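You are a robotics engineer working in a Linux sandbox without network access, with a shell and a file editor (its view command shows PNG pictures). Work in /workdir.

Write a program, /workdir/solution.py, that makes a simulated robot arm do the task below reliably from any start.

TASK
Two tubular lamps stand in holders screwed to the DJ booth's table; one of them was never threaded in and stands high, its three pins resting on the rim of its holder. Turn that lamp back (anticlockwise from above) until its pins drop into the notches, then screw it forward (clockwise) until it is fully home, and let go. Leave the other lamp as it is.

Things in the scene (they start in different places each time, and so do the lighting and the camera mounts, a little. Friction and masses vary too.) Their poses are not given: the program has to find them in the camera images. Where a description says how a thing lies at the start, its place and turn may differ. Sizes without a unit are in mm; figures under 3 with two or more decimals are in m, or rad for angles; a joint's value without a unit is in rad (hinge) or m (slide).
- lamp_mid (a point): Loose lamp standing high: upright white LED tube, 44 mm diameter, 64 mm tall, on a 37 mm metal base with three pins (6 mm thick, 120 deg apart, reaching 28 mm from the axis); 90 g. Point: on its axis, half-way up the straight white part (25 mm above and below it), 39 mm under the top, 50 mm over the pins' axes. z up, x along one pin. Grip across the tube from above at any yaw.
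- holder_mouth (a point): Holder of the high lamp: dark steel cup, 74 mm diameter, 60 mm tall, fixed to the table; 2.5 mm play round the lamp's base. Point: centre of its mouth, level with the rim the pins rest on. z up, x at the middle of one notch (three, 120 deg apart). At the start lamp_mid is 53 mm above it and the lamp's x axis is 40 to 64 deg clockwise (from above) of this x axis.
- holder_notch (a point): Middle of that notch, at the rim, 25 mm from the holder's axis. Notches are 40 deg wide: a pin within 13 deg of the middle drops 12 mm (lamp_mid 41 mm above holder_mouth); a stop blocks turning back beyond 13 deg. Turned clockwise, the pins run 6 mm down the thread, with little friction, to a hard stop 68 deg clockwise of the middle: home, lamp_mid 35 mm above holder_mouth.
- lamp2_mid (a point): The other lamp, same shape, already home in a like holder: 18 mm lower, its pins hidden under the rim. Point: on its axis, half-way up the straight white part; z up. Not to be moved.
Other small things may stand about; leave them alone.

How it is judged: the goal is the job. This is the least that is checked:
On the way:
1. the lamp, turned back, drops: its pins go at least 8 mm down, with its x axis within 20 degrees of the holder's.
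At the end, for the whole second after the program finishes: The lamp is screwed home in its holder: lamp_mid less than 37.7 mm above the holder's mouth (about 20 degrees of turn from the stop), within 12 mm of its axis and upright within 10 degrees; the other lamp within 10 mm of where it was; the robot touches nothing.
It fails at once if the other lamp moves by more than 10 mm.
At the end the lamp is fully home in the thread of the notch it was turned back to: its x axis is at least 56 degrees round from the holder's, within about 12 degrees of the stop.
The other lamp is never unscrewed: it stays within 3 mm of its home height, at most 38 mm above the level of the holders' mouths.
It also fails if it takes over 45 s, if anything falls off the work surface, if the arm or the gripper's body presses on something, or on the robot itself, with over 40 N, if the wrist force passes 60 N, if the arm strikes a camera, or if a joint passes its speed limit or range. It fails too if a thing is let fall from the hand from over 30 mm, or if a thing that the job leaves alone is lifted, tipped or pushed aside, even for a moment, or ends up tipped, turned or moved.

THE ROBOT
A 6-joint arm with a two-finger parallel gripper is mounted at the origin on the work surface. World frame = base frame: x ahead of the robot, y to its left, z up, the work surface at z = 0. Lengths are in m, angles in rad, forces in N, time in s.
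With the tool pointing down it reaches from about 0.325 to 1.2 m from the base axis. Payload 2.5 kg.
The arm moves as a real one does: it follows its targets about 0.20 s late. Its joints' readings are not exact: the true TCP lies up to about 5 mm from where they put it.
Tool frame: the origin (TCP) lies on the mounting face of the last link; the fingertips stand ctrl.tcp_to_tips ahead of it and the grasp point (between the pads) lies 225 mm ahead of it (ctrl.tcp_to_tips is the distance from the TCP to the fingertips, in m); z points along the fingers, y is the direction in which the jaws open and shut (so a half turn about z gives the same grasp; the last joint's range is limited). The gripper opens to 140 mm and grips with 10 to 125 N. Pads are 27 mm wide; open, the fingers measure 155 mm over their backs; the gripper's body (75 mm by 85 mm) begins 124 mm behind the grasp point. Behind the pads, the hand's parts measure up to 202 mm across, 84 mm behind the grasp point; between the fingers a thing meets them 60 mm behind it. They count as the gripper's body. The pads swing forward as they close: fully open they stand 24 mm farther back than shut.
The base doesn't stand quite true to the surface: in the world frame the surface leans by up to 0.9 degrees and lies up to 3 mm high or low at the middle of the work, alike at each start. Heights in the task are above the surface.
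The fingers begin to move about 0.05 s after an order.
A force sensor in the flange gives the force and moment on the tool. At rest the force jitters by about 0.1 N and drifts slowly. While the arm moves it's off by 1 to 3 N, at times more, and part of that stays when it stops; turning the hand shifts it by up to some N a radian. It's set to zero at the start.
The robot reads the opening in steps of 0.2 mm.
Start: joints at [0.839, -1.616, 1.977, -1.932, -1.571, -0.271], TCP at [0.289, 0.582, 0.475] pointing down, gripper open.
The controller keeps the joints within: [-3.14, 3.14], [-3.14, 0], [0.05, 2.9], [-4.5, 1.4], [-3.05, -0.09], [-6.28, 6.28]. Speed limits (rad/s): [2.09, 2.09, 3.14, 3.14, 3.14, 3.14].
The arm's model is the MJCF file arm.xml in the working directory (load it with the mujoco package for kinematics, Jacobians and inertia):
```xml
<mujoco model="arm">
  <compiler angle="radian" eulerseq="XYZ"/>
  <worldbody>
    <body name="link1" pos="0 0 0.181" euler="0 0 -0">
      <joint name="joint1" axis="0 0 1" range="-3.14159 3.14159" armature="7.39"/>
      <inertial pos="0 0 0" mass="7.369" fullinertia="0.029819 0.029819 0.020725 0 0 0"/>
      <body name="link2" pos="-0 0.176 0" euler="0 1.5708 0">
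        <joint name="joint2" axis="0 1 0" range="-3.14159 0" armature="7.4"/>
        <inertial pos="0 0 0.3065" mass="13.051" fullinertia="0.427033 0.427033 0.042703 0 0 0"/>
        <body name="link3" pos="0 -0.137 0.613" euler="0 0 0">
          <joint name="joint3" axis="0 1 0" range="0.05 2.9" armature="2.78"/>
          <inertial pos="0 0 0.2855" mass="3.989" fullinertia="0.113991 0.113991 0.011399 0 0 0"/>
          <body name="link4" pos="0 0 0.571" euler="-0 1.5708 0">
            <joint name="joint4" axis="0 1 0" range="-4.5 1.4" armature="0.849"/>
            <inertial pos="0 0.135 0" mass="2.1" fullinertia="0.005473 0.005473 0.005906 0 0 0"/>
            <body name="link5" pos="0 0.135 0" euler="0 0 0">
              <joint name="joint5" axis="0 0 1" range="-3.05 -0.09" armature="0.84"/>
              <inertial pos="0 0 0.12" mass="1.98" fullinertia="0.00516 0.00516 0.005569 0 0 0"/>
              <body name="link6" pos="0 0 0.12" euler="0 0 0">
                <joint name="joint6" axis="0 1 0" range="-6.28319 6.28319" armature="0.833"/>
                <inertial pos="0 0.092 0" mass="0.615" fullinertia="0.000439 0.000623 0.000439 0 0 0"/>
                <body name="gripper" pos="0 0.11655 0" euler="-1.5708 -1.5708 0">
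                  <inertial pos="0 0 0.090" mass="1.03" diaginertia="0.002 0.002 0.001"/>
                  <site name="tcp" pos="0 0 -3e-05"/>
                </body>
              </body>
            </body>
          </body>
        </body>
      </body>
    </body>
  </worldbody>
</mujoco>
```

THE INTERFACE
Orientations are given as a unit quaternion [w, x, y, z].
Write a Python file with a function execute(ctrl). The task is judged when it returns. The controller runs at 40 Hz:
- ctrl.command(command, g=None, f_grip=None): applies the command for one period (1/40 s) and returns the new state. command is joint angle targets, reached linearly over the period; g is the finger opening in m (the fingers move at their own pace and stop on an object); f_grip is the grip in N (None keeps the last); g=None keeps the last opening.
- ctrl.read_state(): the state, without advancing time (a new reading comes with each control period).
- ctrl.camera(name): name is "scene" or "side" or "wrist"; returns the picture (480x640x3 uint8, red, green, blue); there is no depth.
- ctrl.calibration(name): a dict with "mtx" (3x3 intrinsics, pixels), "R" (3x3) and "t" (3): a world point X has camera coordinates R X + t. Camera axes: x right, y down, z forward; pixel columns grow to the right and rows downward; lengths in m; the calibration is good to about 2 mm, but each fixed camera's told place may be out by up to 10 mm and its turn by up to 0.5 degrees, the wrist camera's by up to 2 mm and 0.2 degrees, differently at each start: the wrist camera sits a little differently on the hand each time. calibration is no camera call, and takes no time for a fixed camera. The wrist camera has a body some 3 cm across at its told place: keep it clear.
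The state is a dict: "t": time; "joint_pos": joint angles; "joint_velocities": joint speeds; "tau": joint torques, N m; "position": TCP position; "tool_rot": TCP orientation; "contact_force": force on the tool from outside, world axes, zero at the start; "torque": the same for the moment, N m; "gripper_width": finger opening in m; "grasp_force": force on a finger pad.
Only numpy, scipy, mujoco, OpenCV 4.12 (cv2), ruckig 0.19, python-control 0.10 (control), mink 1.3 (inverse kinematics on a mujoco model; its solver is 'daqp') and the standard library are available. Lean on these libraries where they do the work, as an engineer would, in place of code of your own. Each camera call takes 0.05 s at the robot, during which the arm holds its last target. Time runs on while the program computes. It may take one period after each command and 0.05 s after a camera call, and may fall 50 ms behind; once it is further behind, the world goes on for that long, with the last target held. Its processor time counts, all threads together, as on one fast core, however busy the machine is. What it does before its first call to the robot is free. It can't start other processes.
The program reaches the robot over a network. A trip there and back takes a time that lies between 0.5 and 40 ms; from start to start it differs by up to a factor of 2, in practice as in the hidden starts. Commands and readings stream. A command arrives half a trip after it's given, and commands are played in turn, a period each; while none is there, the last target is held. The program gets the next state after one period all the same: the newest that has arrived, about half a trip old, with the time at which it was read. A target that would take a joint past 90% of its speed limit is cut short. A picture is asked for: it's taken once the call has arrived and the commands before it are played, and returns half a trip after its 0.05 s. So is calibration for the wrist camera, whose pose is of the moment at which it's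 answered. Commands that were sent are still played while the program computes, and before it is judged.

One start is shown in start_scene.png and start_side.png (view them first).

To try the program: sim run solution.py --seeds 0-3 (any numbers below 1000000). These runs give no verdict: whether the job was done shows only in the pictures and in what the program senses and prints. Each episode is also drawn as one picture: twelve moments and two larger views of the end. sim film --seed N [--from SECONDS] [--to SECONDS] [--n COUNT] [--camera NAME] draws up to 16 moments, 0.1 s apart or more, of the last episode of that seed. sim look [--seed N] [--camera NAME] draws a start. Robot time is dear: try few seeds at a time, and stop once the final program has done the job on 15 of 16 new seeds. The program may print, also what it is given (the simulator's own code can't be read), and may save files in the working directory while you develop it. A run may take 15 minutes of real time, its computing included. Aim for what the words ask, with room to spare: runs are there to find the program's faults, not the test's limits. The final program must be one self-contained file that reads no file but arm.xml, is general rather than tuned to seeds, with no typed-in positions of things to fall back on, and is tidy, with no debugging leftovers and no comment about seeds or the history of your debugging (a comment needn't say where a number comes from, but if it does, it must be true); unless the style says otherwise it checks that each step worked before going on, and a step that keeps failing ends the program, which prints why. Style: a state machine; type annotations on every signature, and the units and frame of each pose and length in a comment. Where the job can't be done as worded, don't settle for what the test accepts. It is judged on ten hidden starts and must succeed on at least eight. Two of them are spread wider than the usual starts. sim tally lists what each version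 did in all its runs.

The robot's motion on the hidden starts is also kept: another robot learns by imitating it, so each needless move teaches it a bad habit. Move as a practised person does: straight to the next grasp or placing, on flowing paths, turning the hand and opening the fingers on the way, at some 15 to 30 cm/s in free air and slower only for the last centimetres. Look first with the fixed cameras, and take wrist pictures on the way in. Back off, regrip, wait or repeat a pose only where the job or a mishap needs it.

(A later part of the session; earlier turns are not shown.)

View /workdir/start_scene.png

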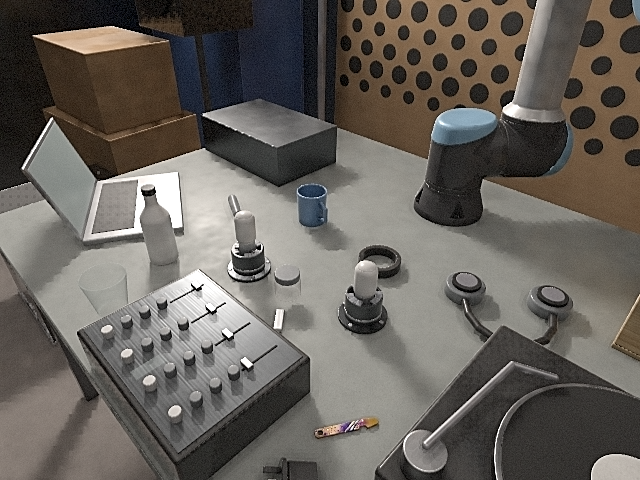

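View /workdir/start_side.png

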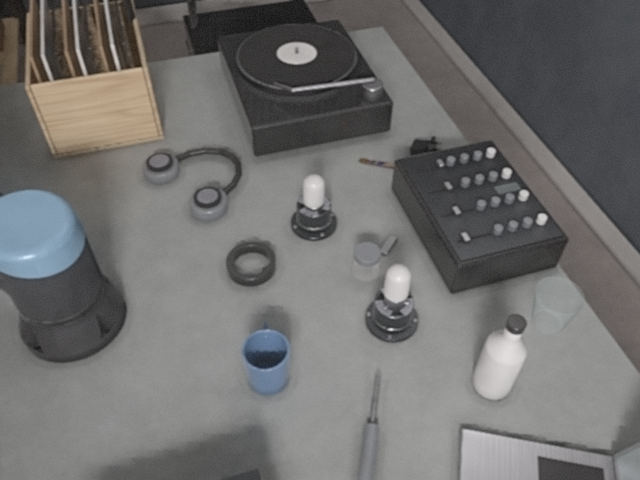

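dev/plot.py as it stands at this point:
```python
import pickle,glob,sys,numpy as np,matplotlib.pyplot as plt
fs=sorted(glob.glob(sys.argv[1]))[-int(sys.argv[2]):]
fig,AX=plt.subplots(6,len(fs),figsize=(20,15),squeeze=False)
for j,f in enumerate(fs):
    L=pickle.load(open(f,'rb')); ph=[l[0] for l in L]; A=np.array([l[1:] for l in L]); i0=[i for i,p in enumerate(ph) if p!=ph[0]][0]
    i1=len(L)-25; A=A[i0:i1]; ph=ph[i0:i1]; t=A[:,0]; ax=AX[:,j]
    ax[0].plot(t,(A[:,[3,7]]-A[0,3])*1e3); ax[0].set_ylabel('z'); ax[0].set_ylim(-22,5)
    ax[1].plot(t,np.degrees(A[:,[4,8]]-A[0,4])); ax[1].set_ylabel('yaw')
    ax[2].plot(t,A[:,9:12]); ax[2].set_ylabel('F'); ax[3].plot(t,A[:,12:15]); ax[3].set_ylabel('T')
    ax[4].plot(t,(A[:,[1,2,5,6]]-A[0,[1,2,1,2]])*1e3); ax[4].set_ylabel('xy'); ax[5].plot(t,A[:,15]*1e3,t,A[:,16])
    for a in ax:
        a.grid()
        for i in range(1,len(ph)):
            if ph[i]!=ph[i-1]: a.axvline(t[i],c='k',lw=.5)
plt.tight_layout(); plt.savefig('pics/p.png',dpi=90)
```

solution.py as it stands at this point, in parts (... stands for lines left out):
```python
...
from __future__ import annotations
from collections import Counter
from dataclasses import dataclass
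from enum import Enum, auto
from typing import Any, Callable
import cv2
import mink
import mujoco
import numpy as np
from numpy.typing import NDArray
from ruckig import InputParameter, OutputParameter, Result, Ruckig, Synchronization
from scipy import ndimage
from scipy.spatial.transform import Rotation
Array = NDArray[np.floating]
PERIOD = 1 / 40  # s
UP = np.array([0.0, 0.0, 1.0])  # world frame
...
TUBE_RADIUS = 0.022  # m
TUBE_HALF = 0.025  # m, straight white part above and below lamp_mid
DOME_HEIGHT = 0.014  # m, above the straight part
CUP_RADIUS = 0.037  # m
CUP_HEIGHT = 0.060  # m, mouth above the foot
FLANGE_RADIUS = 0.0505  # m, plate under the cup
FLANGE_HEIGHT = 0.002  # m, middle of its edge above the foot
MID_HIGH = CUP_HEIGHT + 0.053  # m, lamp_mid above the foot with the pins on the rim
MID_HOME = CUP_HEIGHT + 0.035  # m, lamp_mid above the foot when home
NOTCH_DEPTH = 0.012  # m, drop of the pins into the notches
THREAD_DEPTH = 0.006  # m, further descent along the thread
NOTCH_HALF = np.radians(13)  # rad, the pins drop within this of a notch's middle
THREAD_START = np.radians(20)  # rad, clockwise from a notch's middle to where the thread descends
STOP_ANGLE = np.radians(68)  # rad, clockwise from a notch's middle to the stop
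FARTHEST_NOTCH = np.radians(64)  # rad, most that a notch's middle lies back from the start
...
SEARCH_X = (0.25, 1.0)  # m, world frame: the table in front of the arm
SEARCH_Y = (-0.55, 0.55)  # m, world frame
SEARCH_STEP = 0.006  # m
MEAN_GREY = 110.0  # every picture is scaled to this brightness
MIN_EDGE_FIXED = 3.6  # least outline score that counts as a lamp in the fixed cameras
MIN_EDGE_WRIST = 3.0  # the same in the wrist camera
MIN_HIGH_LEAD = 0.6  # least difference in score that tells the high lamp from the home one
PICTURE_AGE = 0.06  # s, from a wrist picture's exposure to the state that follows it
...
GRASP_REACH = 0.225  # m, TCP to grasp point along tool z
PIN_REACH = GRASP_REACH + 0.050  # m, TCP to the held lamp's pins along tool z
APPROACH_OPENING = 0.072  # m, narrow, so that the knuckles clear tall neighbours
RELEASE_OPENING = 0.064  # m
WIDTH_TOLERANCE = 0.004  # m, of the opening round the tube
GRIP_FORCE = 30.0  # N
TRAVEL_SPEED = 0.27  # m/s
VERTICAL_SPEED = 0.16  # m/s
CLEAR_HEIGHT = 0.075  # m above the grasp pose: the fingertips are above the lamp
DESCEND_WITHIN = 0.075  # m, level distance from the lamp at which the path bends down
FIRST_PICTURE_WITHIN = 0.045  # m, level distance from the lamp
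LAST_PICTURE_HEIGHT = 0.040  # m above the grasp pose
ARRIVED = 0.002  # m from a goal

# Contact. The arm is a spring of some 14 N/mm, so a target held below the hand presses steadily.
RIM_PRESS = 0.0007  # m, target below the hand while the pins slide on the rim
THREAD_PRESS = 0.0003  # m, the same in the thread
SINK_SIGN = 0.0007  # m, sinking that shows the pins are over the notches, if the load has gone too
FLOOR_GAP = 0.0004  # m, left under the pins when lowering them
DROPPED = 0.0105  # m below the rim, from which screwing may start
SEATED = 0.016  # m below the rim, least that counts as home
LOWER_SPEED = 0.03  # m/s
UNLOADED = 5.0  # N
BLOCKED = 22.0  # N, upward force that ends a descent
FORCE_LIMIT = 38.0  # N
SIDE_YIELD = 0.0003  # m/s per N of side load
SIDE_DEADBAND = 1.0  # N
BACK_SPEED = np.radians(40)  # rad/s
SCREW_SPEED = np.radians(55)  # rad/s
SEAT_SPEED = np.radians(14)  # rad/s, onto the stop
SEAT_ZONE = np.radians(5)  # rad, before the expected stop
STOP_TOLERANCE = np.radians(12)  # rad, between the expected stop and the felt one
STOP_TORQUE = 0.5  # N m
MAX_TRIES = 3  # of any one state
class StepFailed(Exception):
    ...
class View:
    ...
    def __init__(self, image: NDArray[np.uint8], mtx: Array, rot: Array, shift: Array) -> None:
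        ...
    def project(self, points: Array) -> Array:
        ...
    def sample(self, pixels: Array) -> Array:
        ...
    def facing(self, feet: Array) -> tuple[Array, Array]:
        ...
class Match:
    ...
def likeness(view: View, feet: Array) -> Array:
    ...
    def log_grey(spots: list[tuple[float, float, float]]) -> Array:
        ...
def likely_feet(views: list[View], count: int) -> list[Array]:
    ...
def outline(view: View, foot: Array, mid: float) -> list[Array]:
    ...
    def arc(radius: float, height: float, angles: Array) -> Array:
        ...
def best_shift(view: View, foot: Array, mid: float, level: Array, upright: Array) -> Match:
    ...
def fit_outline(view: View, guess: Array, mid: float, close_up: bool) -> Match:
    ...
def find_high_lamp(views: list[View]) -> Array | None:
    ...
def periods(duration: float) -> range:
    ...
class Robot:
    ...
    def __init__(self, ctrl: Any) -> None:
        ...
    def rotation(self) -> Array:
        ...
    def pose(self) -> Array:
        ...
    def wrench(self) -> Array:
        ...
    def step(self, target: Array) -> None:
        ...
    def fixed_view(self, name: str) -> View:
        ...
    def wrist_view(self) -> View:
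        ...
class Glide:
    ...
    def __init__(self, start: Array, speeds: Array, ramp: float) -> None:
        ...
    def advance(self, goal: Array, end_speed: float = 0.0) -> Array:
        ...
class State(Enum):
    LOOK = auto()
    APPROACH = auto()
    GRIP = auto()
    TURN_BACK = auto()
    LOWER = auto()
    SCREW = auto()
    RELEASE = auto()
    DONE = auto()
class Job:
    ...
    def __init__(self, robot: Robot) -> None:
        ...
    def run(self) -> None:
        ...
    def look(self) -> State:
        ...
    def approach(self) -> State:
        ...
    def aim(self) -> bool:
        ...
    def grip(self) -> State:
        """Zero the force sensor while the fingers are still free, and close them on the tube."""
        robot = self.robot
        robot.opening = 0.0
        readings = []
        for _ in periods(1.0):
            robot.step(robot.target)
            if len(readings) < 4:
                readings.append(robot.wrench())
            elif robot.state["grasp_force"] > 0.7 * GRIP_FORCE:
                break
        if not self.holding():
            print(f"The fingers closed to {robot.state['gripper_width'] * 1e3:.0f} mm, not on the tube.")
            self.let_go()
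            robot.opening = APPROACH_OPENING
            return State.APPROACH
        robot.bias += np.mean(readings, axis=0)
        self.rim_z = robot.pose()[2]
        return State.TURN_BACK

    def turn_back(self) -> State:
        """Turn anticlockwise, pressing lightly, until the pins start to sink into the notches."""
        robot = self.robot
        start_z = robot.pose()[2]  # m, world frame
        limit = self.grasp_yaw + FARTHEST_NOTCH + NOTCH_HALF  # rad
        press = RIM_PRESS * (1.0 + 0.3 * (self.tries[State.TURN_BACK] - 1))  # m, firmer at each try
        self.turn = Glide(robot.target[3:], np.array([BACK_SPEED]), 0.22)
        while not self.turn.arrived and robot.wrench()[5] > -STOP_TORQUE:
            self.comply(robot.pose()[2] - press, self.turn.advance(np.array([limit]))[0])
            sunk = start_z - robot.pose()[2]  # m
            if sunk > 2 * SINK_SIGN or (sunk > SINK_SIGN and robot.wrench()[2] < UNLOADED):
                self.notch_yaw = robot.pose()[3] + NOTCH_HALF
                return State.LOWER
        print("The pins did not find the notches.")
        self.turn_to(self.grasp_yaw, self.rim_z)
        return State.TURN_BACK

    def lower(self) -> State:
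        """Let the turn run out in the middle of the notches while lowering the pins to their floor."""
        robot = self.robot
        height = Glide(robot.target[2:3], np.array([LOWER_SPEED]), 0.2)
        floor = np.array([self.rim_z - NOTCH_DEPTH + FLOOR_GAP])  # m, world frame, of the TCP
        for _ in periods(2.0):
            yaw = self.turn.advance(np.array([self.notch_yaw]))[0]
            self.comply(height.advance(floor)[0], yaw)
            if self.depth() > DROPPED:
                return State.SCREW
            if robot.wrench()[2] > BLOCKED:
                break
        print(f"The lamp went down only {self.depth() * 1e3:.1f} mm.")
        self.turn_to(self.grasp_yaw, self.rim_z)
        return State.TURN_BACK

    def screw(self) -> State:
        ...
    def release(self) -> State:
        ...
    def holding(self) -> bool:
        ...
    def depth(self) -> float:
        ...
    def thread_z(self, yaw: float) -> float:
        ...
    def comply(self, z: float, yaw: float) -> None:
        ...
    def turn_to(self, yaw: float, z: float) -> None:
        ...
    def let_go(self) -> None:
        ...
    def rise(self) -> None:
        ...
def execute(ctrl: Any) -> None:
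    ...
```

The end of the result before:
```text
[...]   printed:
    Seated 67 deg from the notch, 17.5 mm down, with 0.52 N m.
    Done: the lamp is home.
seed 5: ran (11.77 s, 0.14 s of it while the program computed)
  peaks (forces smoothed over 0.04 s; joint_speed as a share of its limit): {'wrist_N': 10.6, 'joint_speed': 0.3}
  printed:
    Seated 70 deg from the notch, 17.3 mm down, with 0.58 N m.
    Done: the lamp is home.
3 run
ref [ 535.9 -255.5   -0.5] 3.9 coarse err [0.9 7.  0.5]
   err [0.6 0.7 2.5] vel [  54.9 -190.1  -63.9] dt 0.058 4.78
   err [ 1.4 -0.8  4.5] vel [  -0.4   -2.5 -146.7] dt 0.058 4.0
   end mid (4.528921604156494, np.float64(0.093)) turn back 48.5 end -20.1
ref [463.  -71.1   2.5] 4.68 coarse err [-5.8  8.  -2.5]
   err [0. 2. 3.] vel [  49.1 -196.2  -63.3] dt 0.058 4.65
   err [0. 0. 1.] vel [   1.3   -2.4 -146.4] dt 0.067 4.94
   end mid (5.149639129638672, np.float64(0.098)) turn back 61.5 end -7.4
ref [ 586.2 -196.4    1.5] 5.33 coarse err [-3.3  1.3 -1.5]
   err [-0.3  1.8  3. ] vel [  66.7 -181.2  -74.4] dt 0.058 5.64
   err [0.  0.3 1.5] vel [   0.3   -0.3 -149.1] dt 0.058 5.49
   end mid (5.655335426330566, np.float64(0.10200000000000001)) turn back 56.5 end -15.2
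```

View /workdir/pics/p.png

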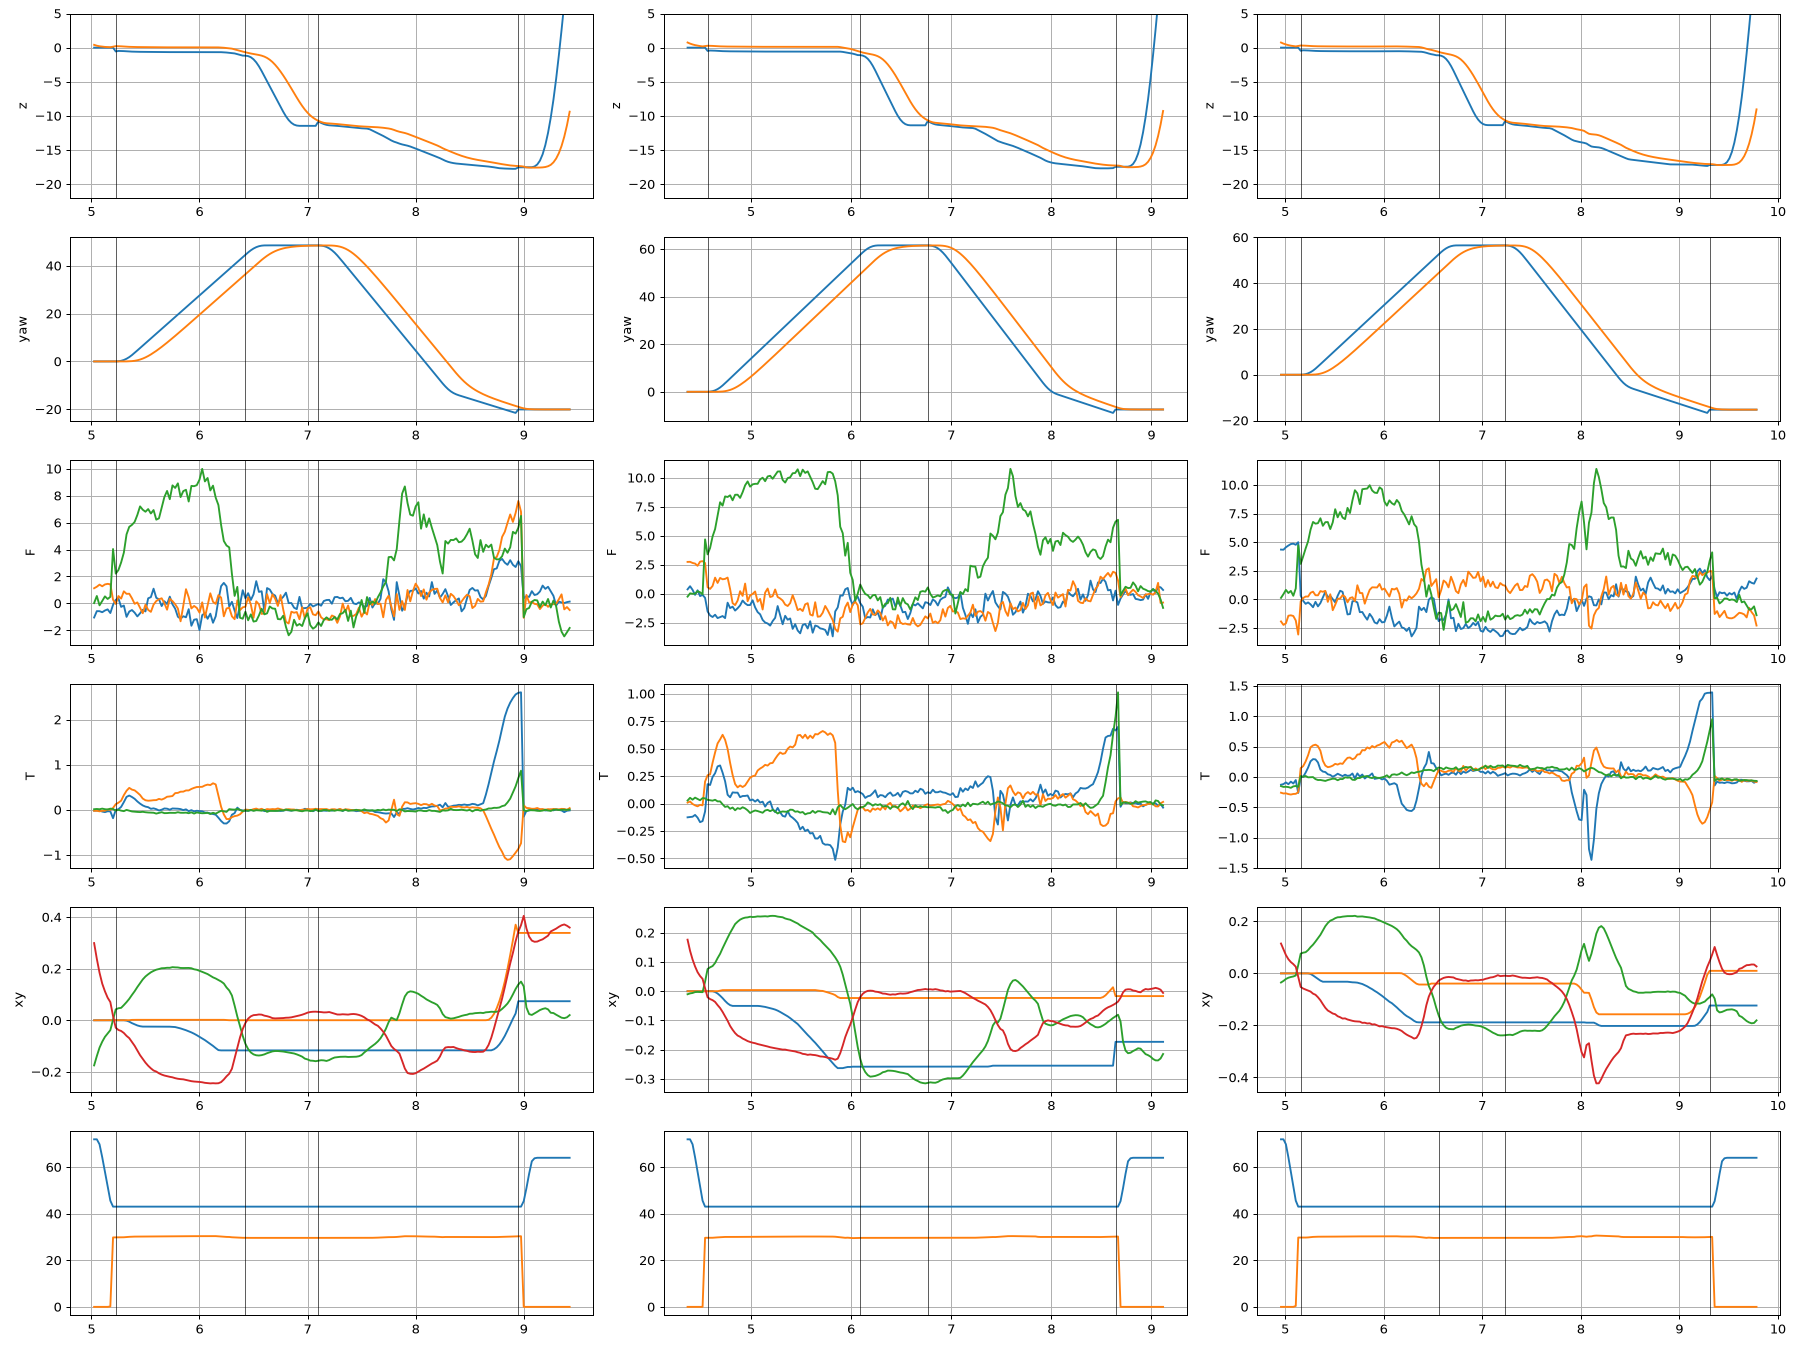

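```bash
cd /workdir; python - <<'E'
s=open('solution.py').read()
def rep(a,b):
    global s
    assert s.count(a)==1,(s.count(a),a); s=s.replace(a,b)
rep('''        start_z = robot.pose()[2]  # m, world frame
''','')
rep('''        self.rim_z = robot.pose()[2]
''','')
rep('''            sunk = start_z - robot.pose()[2]  # m
            if sunk > 2 * SINK_SIGN or (sunk > SINK_SIGN and robot.wrench()[2] < UNLOADED):
''','''            if robot.pose()[3] < self.grasp_yaw + BEDDING_TURN:
                self.rim_z = robot.pose()[2]
            elif self.depth() > (SINK_SIGN if robot.wrench()[2] < UNLOADED else 2.5 * SINK_SIGN):
''')
rep('SINK_SIGN = 0.0007 ','BEDDING_TURN = np.radians(8)  # rad, first part of the turn back, in which the pins settle on the rim\nSINK_SIGN = 0.0006 ')
rep('''            self.comply(height.advance(floor)[0], yaw)
''','''            lead = LOWER_PRESS + 2 * max(self.depth() - SINK_SIGN, 0.0)  # m, short until the pins are well in
            self.comply(max(height.advance(floor)[0], robot.pose()[2] - lead), yaw)
''')
rep('THREAD_PRESS = 0.0003  # m, the same in the thread','LOWER_PRESS = 0.0018  # m, the same as they enter the notches\nTHREAD_PRESS = 0.0003  # m, the same in the thread')
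rep('BLOCKED = 22.0','BLOCKED = 20.0')
open('solution.py','w').write(s)
E
for k in x y f; do cat solution.py > dev/inj_$k.py; done
cat >> dev/inj_x.py <<'E'
_aim=Job.aim
def aim(self):
    ok=_aim(self); self.foot=self.foot+0.004*self.robot.rotation()[:,0]; return ok
Job.aim=aim
E
cat >> dev/inj_y.py <<'E'
_aim=Job.aim
def aim(self):
    ok=_aim(self); self.foot=self.foot+0.004*self.robot.rotation()[:,1]; return ok
Job.aim=aim
E
cat >> dev/inj_f.py <<'E'
_tb=Job.turn_back; _d=Job.depth
def tb(self):
    if self.tries[State.TURN_BACK]==1: self.depth=lambda:0.005
    s=_tb(self); self.__dict__.pop('depth',None); return s
Job.turn_back=tb
E
for k in x y f; do cat dev/wrap_tail.py >> dev/inj_$k.py; sim run dev/inj_$k.py --seeds 4 | grep -v drawn; done; python dev/plot.py 'data/r_*' 3
```

View /workdir/pics/p.png

```text
seed 4: ran (9.81 s, 0.14 s of it while the program computed)
  peaks (forces smoothed over 0.04 s; joint_speed as a share of its limit): {'wrist_N': 13.69, 'joint_speed': 0.3}
  printed:
    Seated 69 deg from the notch, 16.7 mm down, with 0.57 N m.
    Done: the lamp is home.
1 run
seed 4: ran (9.93 s, 0.14 s of it while the program computed)
  peaks (forces smoothed over 0.04 s; joint_speed as a share of its limit): {'wrist_N': 12.71, 'joint_speed': 0.3}
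  printed:
    Seated 70 deg from the notch, 17.2 mm down, with 0.56 N m.
    Done: the lamp is home.
1 run
seed 4: ran (11.71 s, 0.14 s of it while the program computed)
  peaks (forces smoothed over 0.04 s; joint_speed as a share of its limit): {'wrist_N': 21.57, 'joint_speed': 0.3}
  printed:
    The lamp went down only 0.2 mm.
    Seated 67 deg from the notch, 17.3 mm down, with 0.54 N m.
    Done: the lamp is home.
1 run
```

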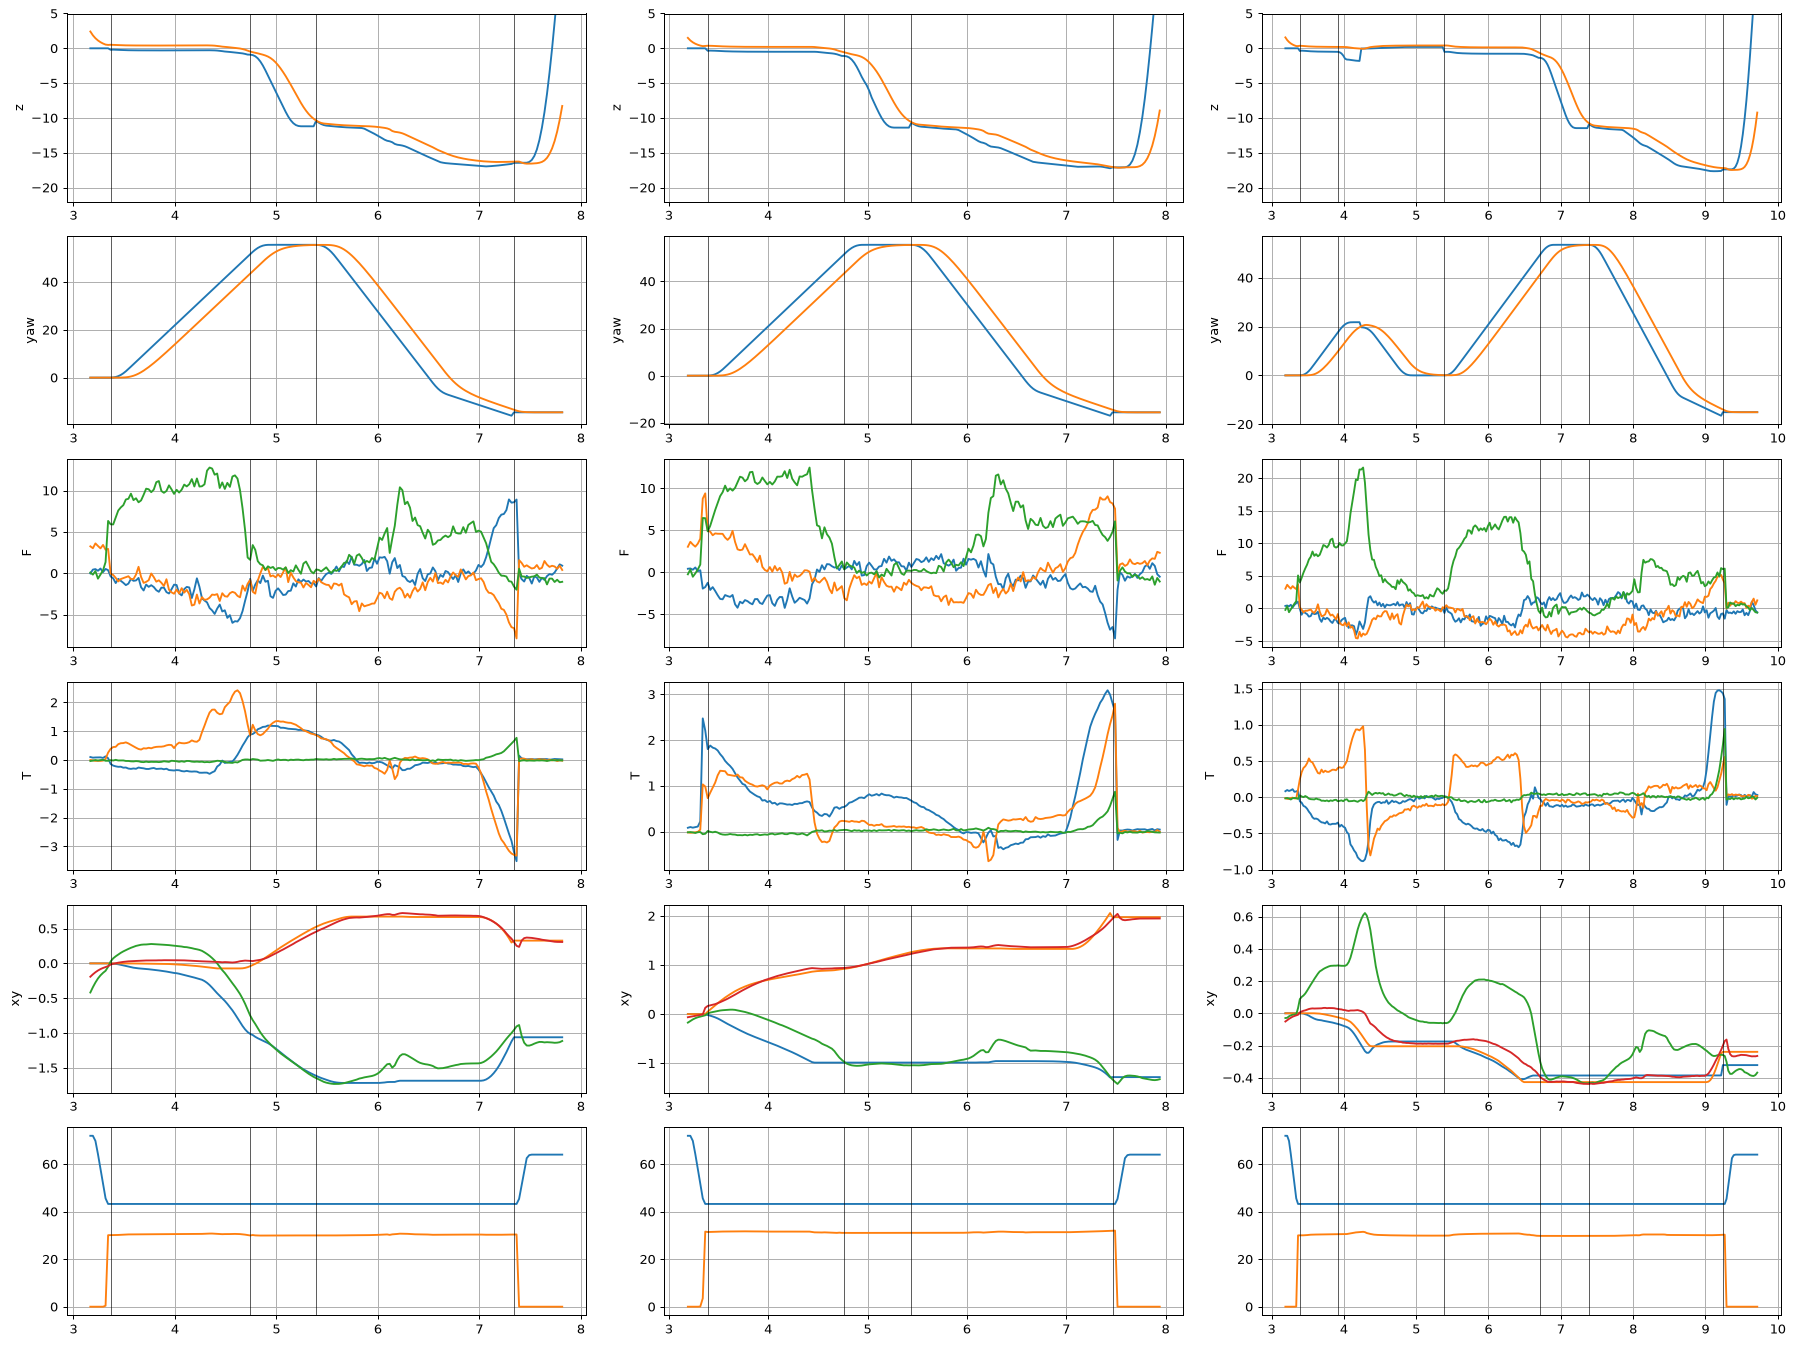

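```bash
cd /workdir; python - <<'E'
s=open('solution.py').read()
a='''        self.turn = Glide(robot.target[3:], np.array([BACK_SPEED]), 0.22)
'''
assert a in s
s=s.replace(a,'        self.rim_z = robot.pose()[2]\n'+a)
open('solution.py','w').write(s)
E
cat solution.py; awk 'length>120' solution.py
```

```text
"""Seat the lamp that stands high in its holder: turn it back until it drops, then screw it home.

Lengths are in m, angles in rad, forces in N, moments in N m and times in s. Positions are in the
world (base) frame unless a comment says otherwise. A yaw is about world z, anticlockwise from above.
"""

from __future__ import annotations

from collections import Counter
from dataclasses import dataclass
from enum import Enum, auto
from typing import Any, Callable

import cv2
import mink
import mujoco
import numpy as np
from numpy.typing import NDArray
from ruckig import InputParameter, OutputParameter, Result, Ruckig, Synchronization
from scipy import ndimage
from scipy.spatial.transform import Rotation

Array = NDArray[np.floating]

PERIOD = 1 / 40  # s
UP = np.array([0.0, 0.0, 1.0])  # world frame

# Lamp and holder. The "foot" is the point of the holder's axis on the table.
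TUBE_RADIUS = 0.022  # m
TUBE_HALF = 0.025  # m, straight white part above and below lamp_mid
DOME_HEIGHT = 0.014  # m, above the straight part
CUP_RADIUS = 0.037  # m
CUP_HEIGHT = 0.060  # m, mouth above the foot
FLANGE_RADIUS = 0.0505  # m, plate under the cup
FLANGE_HEIGHT = 0.002  # m, middle of its edge above the foot
MID_HIGH = CUP_HEIGHT + 0.053  # m, lamp_mid above the foot with the pins on the rim
MID_HOME = CUP_HEIGHT + 0.035  # m, lamp_mid above the foot when home
NOTCH_DEPTH = 0.012  # m, drop of the pins into the notches
THREAD_DEPTH = 0.006  # m, further descent along the thread
NOTCH_HALF = np.radians(13)  # rad, the pins drop within this of a notch's middle
THREAD_START = np.radians(20)  # rad, clockwise from a notch's middle to where the thread descends
STOP_ANGLE = np.radians(68)  # rad, clockwise from a notch's middle to the stop
FARTHEST_NOTCH = np.radians(64)  # rad, most that a notch's middle lies back from the start

# Vision.
SEARCH_X = (0.25, 1.0)  # m, world frame: the table in front of the arm
SEARCH_Y = (-0.55, 0.55)  # m, world frame
SEARCH_STEP = 0.006  # m
MEAN_GREY = 110.0  # every picture is scaled to this brightness
MIN_EDGE_FIXED = 3.6  # least outline score that counts as a lamp in the fixed cameras
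MIN_EDGE_WRIST = 3.0  # the same in the wrist camera
MIN_HIGH_LEAD = 0.6  # least difference in score that tells the high lamp from the home one
PICTURE_AGE = 0.06  # s, from a wrist picture's exposure to the state that follows it

# Hand and free motion.
GRASP_REACH = 0.225  # m, TCP to grasp point along tool z
PIN_REACH = GRASP_REACH + 0.050  # m, TCP to the held lamp's pins along tool z
APPROACH_OPENING = 0.072  # m, narrow, so that the knuckles clear tall neighbours
RELEASE_OPENING = 0.064  # m
WIDTH_TOLERANCE = 0.004  # m, of the opening round the tube
GRIP_FORCE = 30.0  # N
TRAVEL_SPEED = 0.27  # m/s
VERTICAL_SPEED = 0.16  # m/s
CLEAR_HEIGHT = 0.075  # m above the grasp pose: the fingertips are above the lamp
DESCEND_WITHIN = 0.075  # m, level distance from the lamp at which the path bends down
FIRST_PICTURE_WITHIN = 0.045  # m, level distance from the lamp
LAST_PICTURE_HEIGHT = 0.040  # m above the grasp pose
ARRIVED = 0.002  # m from a goal

# Contact. The arm is a spring of some 14 N/mm, so a target held below the hand presses steadily.
RIM_PRESS = 0.0007  # m, target below the hand while the pins slide on the rim
LOWER_PRESS = 0.0018  # m, the same as they enter the notches
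THREAD_PRESS = 0.0003  # m, the same in the thread
BEDDING_TURN = np.radians(8)  # rad, first part of the turn back, in which the pins settle on the rim
SINK_SIGN = 0.0006  # m, sinking that shows the pins are over the notches, if the load has gone too
FLOOR_GAP = 0.0004  # m, left under the pins when lowering them
DROPPED = 0.0105  # m below the rim, from which screwing may start
SEATED = 0.016  # m below the rim, least that counts as home
LOWER_SPEED = 0.03  # m/s
UNLOADED = 5.0  # N
BLOCKED = 20.0  # N, upward force that ends a descent
FORCE_LIMIT = 38.0  # N
SIDE_YIELD = 0.0003  # m/s per N of side load
SIDE_DEADBAND = 1.0  # N
BACK_SPEED = np.radians(40)  # rad/s
SCREW_SPEED = np.radians(55)  # rad/s
SEAT_SPEED = np.radians(14)  # rad/s, onto the stop
SEAT_ZONE = np.radians(5)  # rad, before the expected stop
STOP_TOLERANCE = np.radians(12)  # rad, between the expected stop and the felt one
STOP_TORQUE = 0.5  # N m

MAX_TRIES = 3  # of any one state


class StepFailed(Exception):
    """A step did not work and cannot be mended; the message says why."""


# ------------------------------------------------------------------------------------- vision


class View:
    """A grey picture with its camera: a world point X (m) lies at rot @ X + shift in the camera frame."""

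    def __init__(self, image: NDArray[np.uint8], mtx: Array, rot: Array, shift: Array) -> None:
        grey = cv2.cvtColor(image, cv2.COLOR_RGB2GRAY).astype(np.float32)
        self.grey = cv2.GaussianBlur(grey * (MEAN_GREY / grey.mean()), (0, 0), 0.8)
        self.linear, self.offset = mtx @ rot, mtx @ shift
        self.centre = -rot.T @ shift  # m, world frame

    def project(self, points: Array) -> Array:
        """Pixels (..., 2) of world points (..., 3) in m."""
        rays = points @ self.linear.T + self.offset
        return rays[..., :2] / rays[..., 2:]

    def sample(self, pixels: Array) -> Array:
        """Grey levels (n, m) at pixels (n, m, 2)."""
        return cv2.remap(self.grey, pixels.astype(np.float32), None, cv2.INTER_LINEAR,
                         borderMode=cv2.BORDER_REPLICATE)

    def facing(self, feet: Array) -> tuple[Array, Array]:
        """Level world unit vectors at feet (m): towards the camera, and across the line of sight."""
        front = (self.centre - feet) * [1.0, 1.0, 0.0]
        front /= np.linalg.norm(front, axis=-1, keepdims=True)
        return front, np.cross(UP, front)


@dataclass(frozen=True)
class Match:
    """A fit of the outline of a lamp in its holder."""

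    foot: Array  # m, world frame
    score: float  # mean root of the grey-level step across the outline


def likeness(view: View, feet: Array) -> Array:
    """How much each foot (n, 3; m, world) looks like a light tube on a dark cup on a lighter table."""
    front, across = view.facing(feet)
    axes = np.stack([front, across, np.broadcast_to(UP, front.shape)], axis=1)

    def log_grey(spots: list[tuple[float, float, float]]) -> Array:
        """Spots are in m from the foot: towards the camera, across, up."""
        return np.log(view.sample(view.project(feet[:, None] + np.array(spots) @ axes)) + 10.0)

    tube = log_grey([(0.018, s, z) for s in (-0.012, 0.0, 0.012) for z in (MID_HOME, MID_HIGH)]
                    + [(0.0, 0.0, MID_HOME + 0.033)])
    cup = log_grey([(CUP_RADIUS * np.cos(a), CUP_RADIUS * np.sin(a), z)
                    for a in np.linspace(-0.85, 0.85, 5) for z in (0.035, 0.048)])
    table = log_grey([(0.064 * np.cos(a), 0.064 * np.sin(a), 0.0) for a in np.linspace(-1.8, 1.8, 7)])
    light = np.minimum(tube.mean(axis=1) - tube.std(axis=1), np.median(table, axis=1))
    return light - cup.mean(axis=1) - cup.std(axis=1)


def likely_feet(views: list[View], count: int) -> list[Array]:
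    """The feet (m, world) that look most like a lamp in all views, allowing for calibration error."""
    feet = np.stack(np.meshgrid(np.arange(*SEARCH_X, SEARCH_STEP), np.arange(*SEARCH_Y, SEARCH_STEP),
                                [0.0], indexing="ij"), axis=-1)[:, :, 0]
    maps = [likeness(view, feet.reshape(-1, 3)).reshape(feet.shape[:2]) for view in views]
    agreed = ndimage.gaussian_filter(np.min([ndimage.maximum_filter(m, 5) for m in maps], axis=0), 1.0)
    peaks = agreed == ndimage.maximum_filter(agreed, 21)
    return list(feet[peaks][np.argsort(-agreed[peaks])[:count]])


def outline(view: View, foot: Array, mid: float) -> list[Array]:
    """Visible edges (world points, m) of a holder at foot (m, world) with lamp_mid at mid (m) above it."""
    front, across = view.facing(foot)

    def arc(radius: float, height: float, angles: Array) -> Array:
        """Radius and height above the foot in m; angles in rad from the side facing the camera."""
        return foot + height * UP + radius * (np.outer(np.cos(angles), front) + np.outer(np.sin(angles), across))

    grazing = np.arccos(min(TUBE_RADIUS / ((view.centre - foot) @ front), 1.0))
    rise = np.outer(np.linspace(-TUBE_HALF, TUBE_HALF, 8), UP)
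    walls = [arc(TUBE_RADIUS, mid, np.array([side * grazing])) + rise for side in (-1, 1)]

    # Scaled to a unit sphere, the dome's outline is the circle that the lines of sight touch.
    centre, scale = foot + (mid + TUBE_HALF) * UP, np.array([TUBE_RADIUS, TUBE_RADIUS, DOME_HEIGHT])
    eye = (view.centre - centre) / scale
    far = np.linalg.norm(eye)
    angles = np.linspace(-1.45, 1.45, 24)
    circle = np.outer(np.cos(angles), np.cross(eye / far, across)) + np.outer(np.sin(angles), across)
    dome = centre + scale * (eye / far**2 + np.sqrt(1 - far**-2) * circle)

    return [arc(FLANGE_RADIUS, FLANGE_HEIGHT, np.linspace(-2.0, 2.0, 32)),
            arc(CUP_RADIUS, CUP_HEIGHT, np.linspace(-1.7, 1.7, 24)),
            arc(TUBE_RADIUS, mid - TUBE_HALF, np.linspace(-1.1, 1.1, 10)), dome, *walls]


def best_shift(view: View, foot: Array, mid: float, level: Array, upright: Array) -> Match:
    """Best fit among foot (m, world) shifted by level (m) in x and in y, and by upright (m) in z."""
    edges = outline(view, foot, mid)
    along = np.vstack([np.gradient(view.project(edge), axis=0) for edge in edges])
    normals = along[:, ::-1] * [1.0, -1.0] / (np.linalg.norm(along, axis=1, keepdims=True) + 1e-9)
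    shifts = np.stack(np.meshgrid(level, level, upright), axis=-1).reshape(-1, 3)
    pixels = view.project(np.vstack(edges) + shifts[:, None])
    scores = np.sqrt(np.abs(view.sample(pixels + normals) - view.sample(pixels - normals))).mean(axis=1)
    return Match(foot + shifts[scores.argmax()], float(scores.max()))


def fit_outline(view: View, guess: Array, mid: float, close_up: bool) -> Match:
    """Fit the outline near the foot guess (m, world). Only a close-up tells the foot's height."""
    steps = np.arange(-4, 5)  # times a spacing in m, from coarse to fine
    match = best_shift(view, guess, mid, np.arange(-16, 17) * 0.0015, np.zeros(1))
    if close_up:
        match = best_shift(view, match.foot, mid, steps * 0.0008, steps * 0.003)
    return best_shift(view, match.foot, mid, steps * 0.0003, steps * 0.0005 if close_up else np.zeros(1))


def find_high_lamp(views: list[View]) -> Array | None:
    """Foot (m, world) of the lamp that stands high, or None unless one high and one home lamp are seen."""
    lamps = []  # (best score, lead of the high outline over the home one, foot)
    for guess in likely_feet(views, 6):
        high, home = ([fit_outline(view, guess, mid, False) for view in views] for mid in (MID_HIGH, MID_HOME))
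        high_score, home_score = (np.mean([match.score for match in fits]) for fits in (high, home))
        lamps.append((max(high_score, home_score), high_score - home_score,
                      np.mean([match.foot for match in high], axis=0)))
    lamps = sorted(lamps, key=lambda lamp: -lamp[0])[:2]
    if len(lamps) < 2 or lamps[1][0] < MIN_EDGE_FIXED:
        return None
    (_, low_lead, _), (_, high_lead, foot) = sorted(lamps, key=lambda lamp: lamp[1])
    return foot if high_lead - low_lead > MIN_HIGH_LEAD else None


# -------------------------------------------------------------------------------------- robot


def periods(duration: float) -> range:
    """The control periods in a duration (s)."""
    return range(round(duration / PERIOD))


class Robot:
    """The arm with its tool pointing down. A pose is [x, y, z (m), yaw (rad)] of the TCP, world frame."""

    def __init__(self, ctrl: Any) -> None:
        self.ik = mink.Configuration(mujoco.MjModel.from_xml_path("arm.xml"))
        self.task = mink.FrameTask("tcp", "site", position_cost=1.0, orientation_cost=1.0)
        self.ctrl = ctrl
        self.state = ctrl.read_state()
        self.ik.update(self.state["joint_pos"])
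        x_axis = self.rotation()[:, 0]
        self.target = np.r_[self.state["position"], np.arctan2(x_axis[1], x_axis[0])]  # pose
        self.opening = float(self.state["gripper_width"])  # m
        self.bias = np.zeros(6)  # N and N m, world axes

        # The wrist camera's mount: a tool-frame point X (m) lies at rot @ X + shift in the camera frame.
        told = ctrl.calibration("wrist")
        self.wrist_mtx = told["mtx"]
        self.wrist_rot = told["R"] @ self.rotation()
        self.wrist_shift = told["R"] @ self.state["position"] + told["t"]

    def rotation(self) -> Array:
        """Measured tool axes, as columns in the world frame."""
        return Rotation.from_quat(self.state["tool_rot"], scalar_first=True).as_matrix()

    def pose(self) -> Array:
        """Measured pose, its yaw within half a turn of the target's."""
        x_axis = self.rotation()[:, 0]
        lead = np.angle((x_axis[0] + 1j * x_axis[1]) * np.exp(-1j * self.target[3]))
        return np.r_[self.state["position"], self.target[3] + lead]

    def wrench(self) -> Array:
        """Force (N) and moment (N m) on the tool, world axes, less the bias."""
        return np.r_[self.state["contact_force"], self.state["torque"]] - self.bias

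    def step(self, target: Array) -> None:
        """Command the target pose for one period."""
        self.target = np.array(target)
        half = self.target[3] / 2
        self.task.set_target(mink.SE3(np.r_[0.0, np.cos(half), np.sin(half), 0.0, self.target[:3]]))
        for _ in range(2):
            self.ik.integrate_inplace(mink.solve_ik(self.ik, [self.task], 1.0, "daqp", 1e-9), 1.0)
        self.state = self.ctrl.command(self.ik.q.copy(), self.opening, GRIP_FORCE)

    def fixed_view(self, name: str) -> View:
        """A picture from a fixed camera."""
        told = self.ctrl.calibration(name)
        return View(self.ctrl.camera(name), told["mtx"], told["R"], told["t"])

    def wrist_view(self) -> View:
        """A wrist picture, placed where the moving hand was at its exposure."""
        before, time_before = self.pose(), self.state["t"]
        image = self.ctrl.camera("wrist")
        self.state = self.ctrl.read_state()
        share = max(1.0 - PICTURE_AGE / max(self.state["t"] - time_before, PERIOD), 0.0)
        now = self.pose()
        then = before + share * (now - before)
        rot = self.wrist_rot @ (Rotation.from_rotvec((then[3] - now[3]) * UP).as_matrix() @ self.rotation()).T
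        return View(image, self.wrist_mtx, rot, self.wrist_shift - rot @ then[:3])


class Glide:
    """Jerk-limited motion of some pose coordinates (m, rad) towards a goal that may change on the way."""

    def __init__(self, start: Array, speeds: Array, ramp: float) -> None:
        """Speeds are in m/s or rad/s; ramp is about the time (s) taken to reach them."""
        self.planner = Ruckig(len(start), PERIOD)
        self.now, self.next = InputParameter(len(start)), OutputParameter(len(start))
        self.now.current_position = list(start)
        self.now.max_velocity = list(speeds)
        self.now.max_acceleration = list(1.5 * speeds / ramp)
        self.now.max_jerk = list(4.5 * speeds / ramp**2)
        self.now.synchronization = Synchronization.Phase
        self.arrived = False

    def advance(self, goal: Array, end_speed: float = 0.0) -> Array:
        """The coordinates one period on, heading to pass the goal at end_speed (m/s or rad/s)."""
        self.now.target_position = list(goal)
        self.now.target_velocity = [end_speed] * len(goal)
        self.arrived = self.planner.update(self.now, self.next) == Result.Finished
        self.next.pass_to_input(self.now)
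        return np.array(self.next.new_position)


# ---------------------------------------------------------------------------------------- job


class State(Enum):
    LOOK = auto()
    APPROACH = auto()
    GRIP = auto()
    TURN_BACK = auto()
    LOWER = auto()
    SCREW = auto()
    RELEASE = auto()
    DONE = auto()


class Job:
    """The state machine. Each state's method does one step, checks it and returns the next state."""

    foot: Array  # m, world frame: the high lamp's holder on the table
    grasp_yaw: float  # rad, hand's yaw at the grasp
    rim_z: float  # m, world frame: TCP height with the lamp held and its pins on the rim
    notch_yaw: float  # rad, hand's yaw with the pins in the middle of the notches
    turn: Glide  # the hand's yaw (rad) while turning back

    def __init__(self, robot: Robot) -> None:
        self.robot = robot
        self.tries: Counter[State] = Counter()

    def run(self) -> None:
        """Run the states until the job is done; raises StepFailed if one keeps failing."""
        steps: dict[State, Callable[[], State]] = {
            State.LOOK: self.look, State.APPROACH: self.approach, State.GRIP: self.grip,
            State.TURN_BACK: self.turn_back, State.LOWER: self.lower, State.SCREW: self.screw,
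            State.RELEASE: self.release,
        }
        state = State.LOOK
        while state is not State.DONE:
            self.tries[state] += 1
            if self.tries[state] > MAX_TRIES:
                raise StepFailed(f"{state.name} was tried {MAX_TRIES} times")
            state = steps[state]()

    def look(self) -> State:
        """Find both lamps with the fixed cameras and pick the high one."""
        foot = find_high_lamp([self.robot.fixed_view(name) for name in ("scene", "side")])
        if foot is None:
            print("The fixed cameras do not show one high lamp and one home lamp.")
            return State.LOOK
        x, y, _, yaw = self.robot.target
        self.foot = foot
        self.grasp_yaw = yaw + np.arctan2(foot[1], foot[0]) - np.arctan2(y, x)  # swings with the arm
        return State.APPROACH

    def approach(self) -> State:
        """Glide over the lamp and down round it, correcting the aim with two wrist pictures."""
        robot = self.robot
        start = robot.target.copy()
        way = np.abs(self.foot[:2] - start[:2]) + 1e-6
        speed = TRAVEL_SPEED * way.max() / np.linalg.norm(way)  # m/s along x or y
        level = Glide(start[[0, 1, 3]], np.array([speed, speed, 1.0]), 0.55)
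        height = Glide(start[2:3], np.array([VERTICAL_SPEED]), 0.45)
        pictures = 0
        for _ in periods(10.0):
            grasp_z = self.foot[2] + MID_HIGH + GRASP_REACH  # m, world frame, of the TCP
            x, y, yaw = level.advance(np.r_[self.foot[:2], self.grasp_yaw])
            if pictures:
                goal_z = grasp_z
            elif np.hypot(x - self.foot[0], y - self.foot[1]) < DESCEND_WITHIN:
                goal_z = grasp_z + CLEAR_HEIGHT
            else:
                goal_z = start[2]
            robot.step(np.r_[x, y, height.advance(np.array([goal_z])), yaw])

            pose = robot.pose()
            away, above = np.linalg.norm(pose[:2] - self.foot[:2]), pose[2] - grasp_z  # m
            if pictures == 0 and away < FIRST_PICTURE_WITHIN:
                if self.aim():
                    pictures, robot.opening = 1, APPROACH_OPENING
                elif level.arrived and height.arrived:
                    print("The wrist camera does not show the lamp.")
                    return State.APPROACH
            elif pictures == 1 and above < LAST_PICTURE_HEIGHT:
                self.aim()
                pictures = 2
            elif pictures == 2 and np.hypot(away, above) < ARRIVED:
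                return State.GRIP

            if above < CLEAR_HEIGHT and robot.state["contact_force"][2] > BLOCKED:
                print("The fingers met something on the way down.")
                self.rise()
                return State.APPROACH
        raise StepFailed("the hand did not reach the lamp")

    def aim(self) -> bool:
        """Correct the foot from a wrist picture; False if the lamp is not recognised in it."""
        match = fit_outline(self.robot.wrist_view(), self.foot, MID_HIGH, True)
        if match.score > MIN_EDGE_WRIST:
            self.foot = match.foot
        return match.score > MIN_EDGE_WRIST

    def grip(self) -> State:
        """Zero the force sensor while the fingers are still free, and close them on the tube."""
        robot = self.robot
        robot.opening = 0.0
        readings = []
        for _ in periods(1.0):
            robot.step(robot.target)
            if len(readings) < 4:
                readings.append(robot.wrench())
            elif robot.state["grasp_force"] > 0.7 * GRIP_FORCE:
                break
        if not self.holding():
            print(f"The fingers closed to {robot.state['gripper_width'] * 1e3:.0f} mm, not on the tube.")
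            self.let_go()
            robot.opening = APPROACH_OPENING
            return State.APPROACH
        robot.bias += np.mean(readings, axis=0)
        return State.TURN_BACK

    def turn_back(self) -> State:
        """Turn anticlockwise, pressing lightly, until the pins start to sink into the notches."""
        robot = self.robot
        limit = self.grasp_yaw + FARTHEST_NOTCH + NOTCH_HALF  # rad
        press = RIM_PRESS * (1.0 + 0.3 * (self.tries[State.TURN_BACK] - 1))  # m, firmer at each try
        self.rim_z = robot.pose()[2]
        self.turn = Glide(robot.target[3:], np.array([BACK_SPEED]), 0.22)
        while not self.turn.arrived and robot.wrench()[5] > -STOP_TORQUE:
            self.comply(robot.pose()[2] - press, self.turn.advance(np.array([limit]))[0])
            if robot.pose()[3] < self.grasp_yaw + BEDDING_TURN:
                self.rim_z = robot.pose()[2]
            elif self.depth() > (SINK_SIGN if robot.wrench()[2] < UNLOADED else 2.5 * SINK_SIGN):
                self.notch_yaw = robot.pose()[3] + NOTCH_HALF
                return State.LOWER
        print("The pins did not find the notches.")
        self.turn_to(self.grasp_yaw, self.rim_z)
        return State.TURN_BACK

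    def lower(self) -> State:
        """Let the turn run out in the middle of the notches while lowering the pins to their floor."""
        robot = self.robot
        height = Glide(robot.target[2:3], np.array([LOWER_SPEED]), 0.2)
        floor = np.array([self.rim_z - NOTCH_DEPTH + FLOOR_GAP])  # m, world frame, of the TCP
        for _ in periods(2.0):
            yaw = self.turn.advance(np.array([self.notch_yaw]))[0]
            lead = LOWER_PRESS + 2 * max(self.depth() - SINK_SIGN, 0.0)  # m, short until the pins are well in
            self.comply(max(height.advance(floor)[0], robot.pose()[2] - lead), yaw)
            if self.depth() > DROPPED:
                return State.SCREW
            if robot.wrench()[2] > BLOCKED:
                break
        print(f"The lamp went down only {self.depth() * 1e3:.1f} mm.")
        self.turn_to(self.grasp_yaw, self.rim_z)
        return State.TURN_BACK

    def screw(self) -> State:
        """Turn clockwise, following the thread down, until the stop is felt."""
        robot = self.robot
        stop_yaw = self.notch_yaw - STOP_ANGLE  # rad
        turn = Glide(robot.target[3:], np.array([SCREW_SPEED]), 0.25)
        while robot.wrench()[5] < STOP_TORQUE and robot.target[3] > stop_yaw - 2 * STOP_TOLERANCE:
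            if robot.target[3] > stop_yaw + SEAT_ZONE:
                yaw = turn.advance(np.array([stop_yaw + SEAT_ZONE]), -SEAT_SPEED)[0]
            else:
                yaw = robot.target[3] - SEAT_SPEED * PERIOD
            pose = robot.pose()
            self.comply(pose[2] + self.thread_z(yaw) - self.thread_z(pose[3]) - THREAD_PRESS, yaw)

        pose, depth = robot.pose(), self.depth()
        turned = np.degrees(self.notch_yaw - pose[3])
        if pose[3] < stop_yaw + STOP_TOLERANCE and depth > SEATED:
            print(f"Seated {turned:.0f} deg from the notch, {depth * 1e3:.1f} mm down, "
                  f"with {robot.wrench()[5]:.2f} N m.")
            return State.RELEASE
        print(f"The lamp is not home: {turned:.0f} deg from the notch, {depth * 1e3:.1f} mm down.")
        back = min(pose[3] + STOP_TOLERANCE, self.notch_yaw)  # rad
        self.turn_to(back, pose[2] + self.thread_z(back) - self.thread_z(pose[3]))
        return State.SCREW

    def release(self) -> State:
        """Let go and lift the hand clear."""
        self.let_go()
        return State.DONE

    def holding(self) -> bool:
        """Whether the pads press on something as wide as the tube."""
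        state = self.robot.state
        return (abs(state["gripper_width"] - 2 * TUBE_RADIUS) < WIDTH_TOLERANCE
                and state["grasp_force"] > 0.3 * GRIP_FORCE)

    def depth(self) -> float:
        """How far (m) the held lamp has gone down from the rim."""
        return self.rim_z - self.robot.pose()[2]

    def thread_z(self, yaw: float) -> float:
        """Height (m) of the thread above the notches' floor, at the hand's yaw (rad)."""
        return float(np.interp(self.notch_yaw - yaw, [THREAD_START, STOP_ANGLE], [0.0, -THREAD_DEPTH]))

    def comply(self, z: float, yaw: float) -> None:
        """Command the TCP's world height (m) and yaw (rad), yielding sideways to the holder."""
        robot = self.robot
        wrench = robot.wrench()
        if np.linalg.norm(wrench[:3]) > FORCE_LIMIT:
            raise StepFailed(f"the lamp is jammed, with {np.linalg.norm(wrench[:3]):.0f} N on the hand")
        if not self.holding():
            raise StepFailed("the lamp slipped from the fingers")
        # The side load comes from the moments, which drift far less than the forces as the hand turns.
        load = np.array([-wrench[4], wrench[3]]) / PIN_REACH  # N, world x and y
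        load -= np.clip(load, -SIDE_DEADBAND, SIDE_DEADBAND)
        robot.step(np.r_[robot.target[:2] + SIDE_YIELD * load * PERIOD, z, yaw])

    def turn_to(self, yaw: float, z: float) -> None:
        """Take the held lamp to a world TCP height (m) and yaw (rad), to try a step again from there."""
        robot = self.robot
        both = Glide(robot.pose()[2:], np.array([LOWER_SPEED, BACK_SPEED]), 0.25)
        while not both.arrived:
            self.comply(*both.advance(np.array([z, yaw])))
        for _ in periods(0.4):
            self.comply(z, yaw)

    def let_go(self) -> None:
        """Stop pressing and twisting, open the fingers and lift them clear of the lamp."""
        robot = self.robot
        rest = (robot.target + robot.pose()) / 2  # pose, about where the lagging hand comes to rest
        robot.opening = RELEASE_OPENING
        for _ in periods(1.5):
            robot.step(rest)
            if robot.state["gripper_width"] > 2 * TUBE_RADIUS + 2 * WIDTH_TOLERANCE:
                self.rise()
                return
        raise StepFailed("the fingers did not open")

    def rise(self) -> None:
        """Lift the hand straight up until the fingertips are above the lamp."""
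        robot = self.robot
        x, y, z, yaw = robot.target
        height = Glide(np.array([z]), np.array([VERTICAL_SPEED]), 0.35)
        goal = np.array([robot.pose()[2] + CLEAR_HEIGHT])  # m, world frame
        for _ in periods(2.0):
            robot.step(np.r_[x, y, height.advance(goal), yaw])
            if robot.pose()[2] > goal[0] - ARRIVED:
                return


def execute(ctrl: Any) -> None:
    """Do the job; if a step keeps failing, say why, let go of the lamp and end."""
    cv2.setNumThreads(1)
    job = Job(Robot(ctrl))
    try:
        job.run()
        print("Done: the lamp is home.")
    except StepFailed as why:
        print(f"Gave up: {why}.")
        if job.holding() and job.robot.opening == 0.0:
            job.let_go()
```

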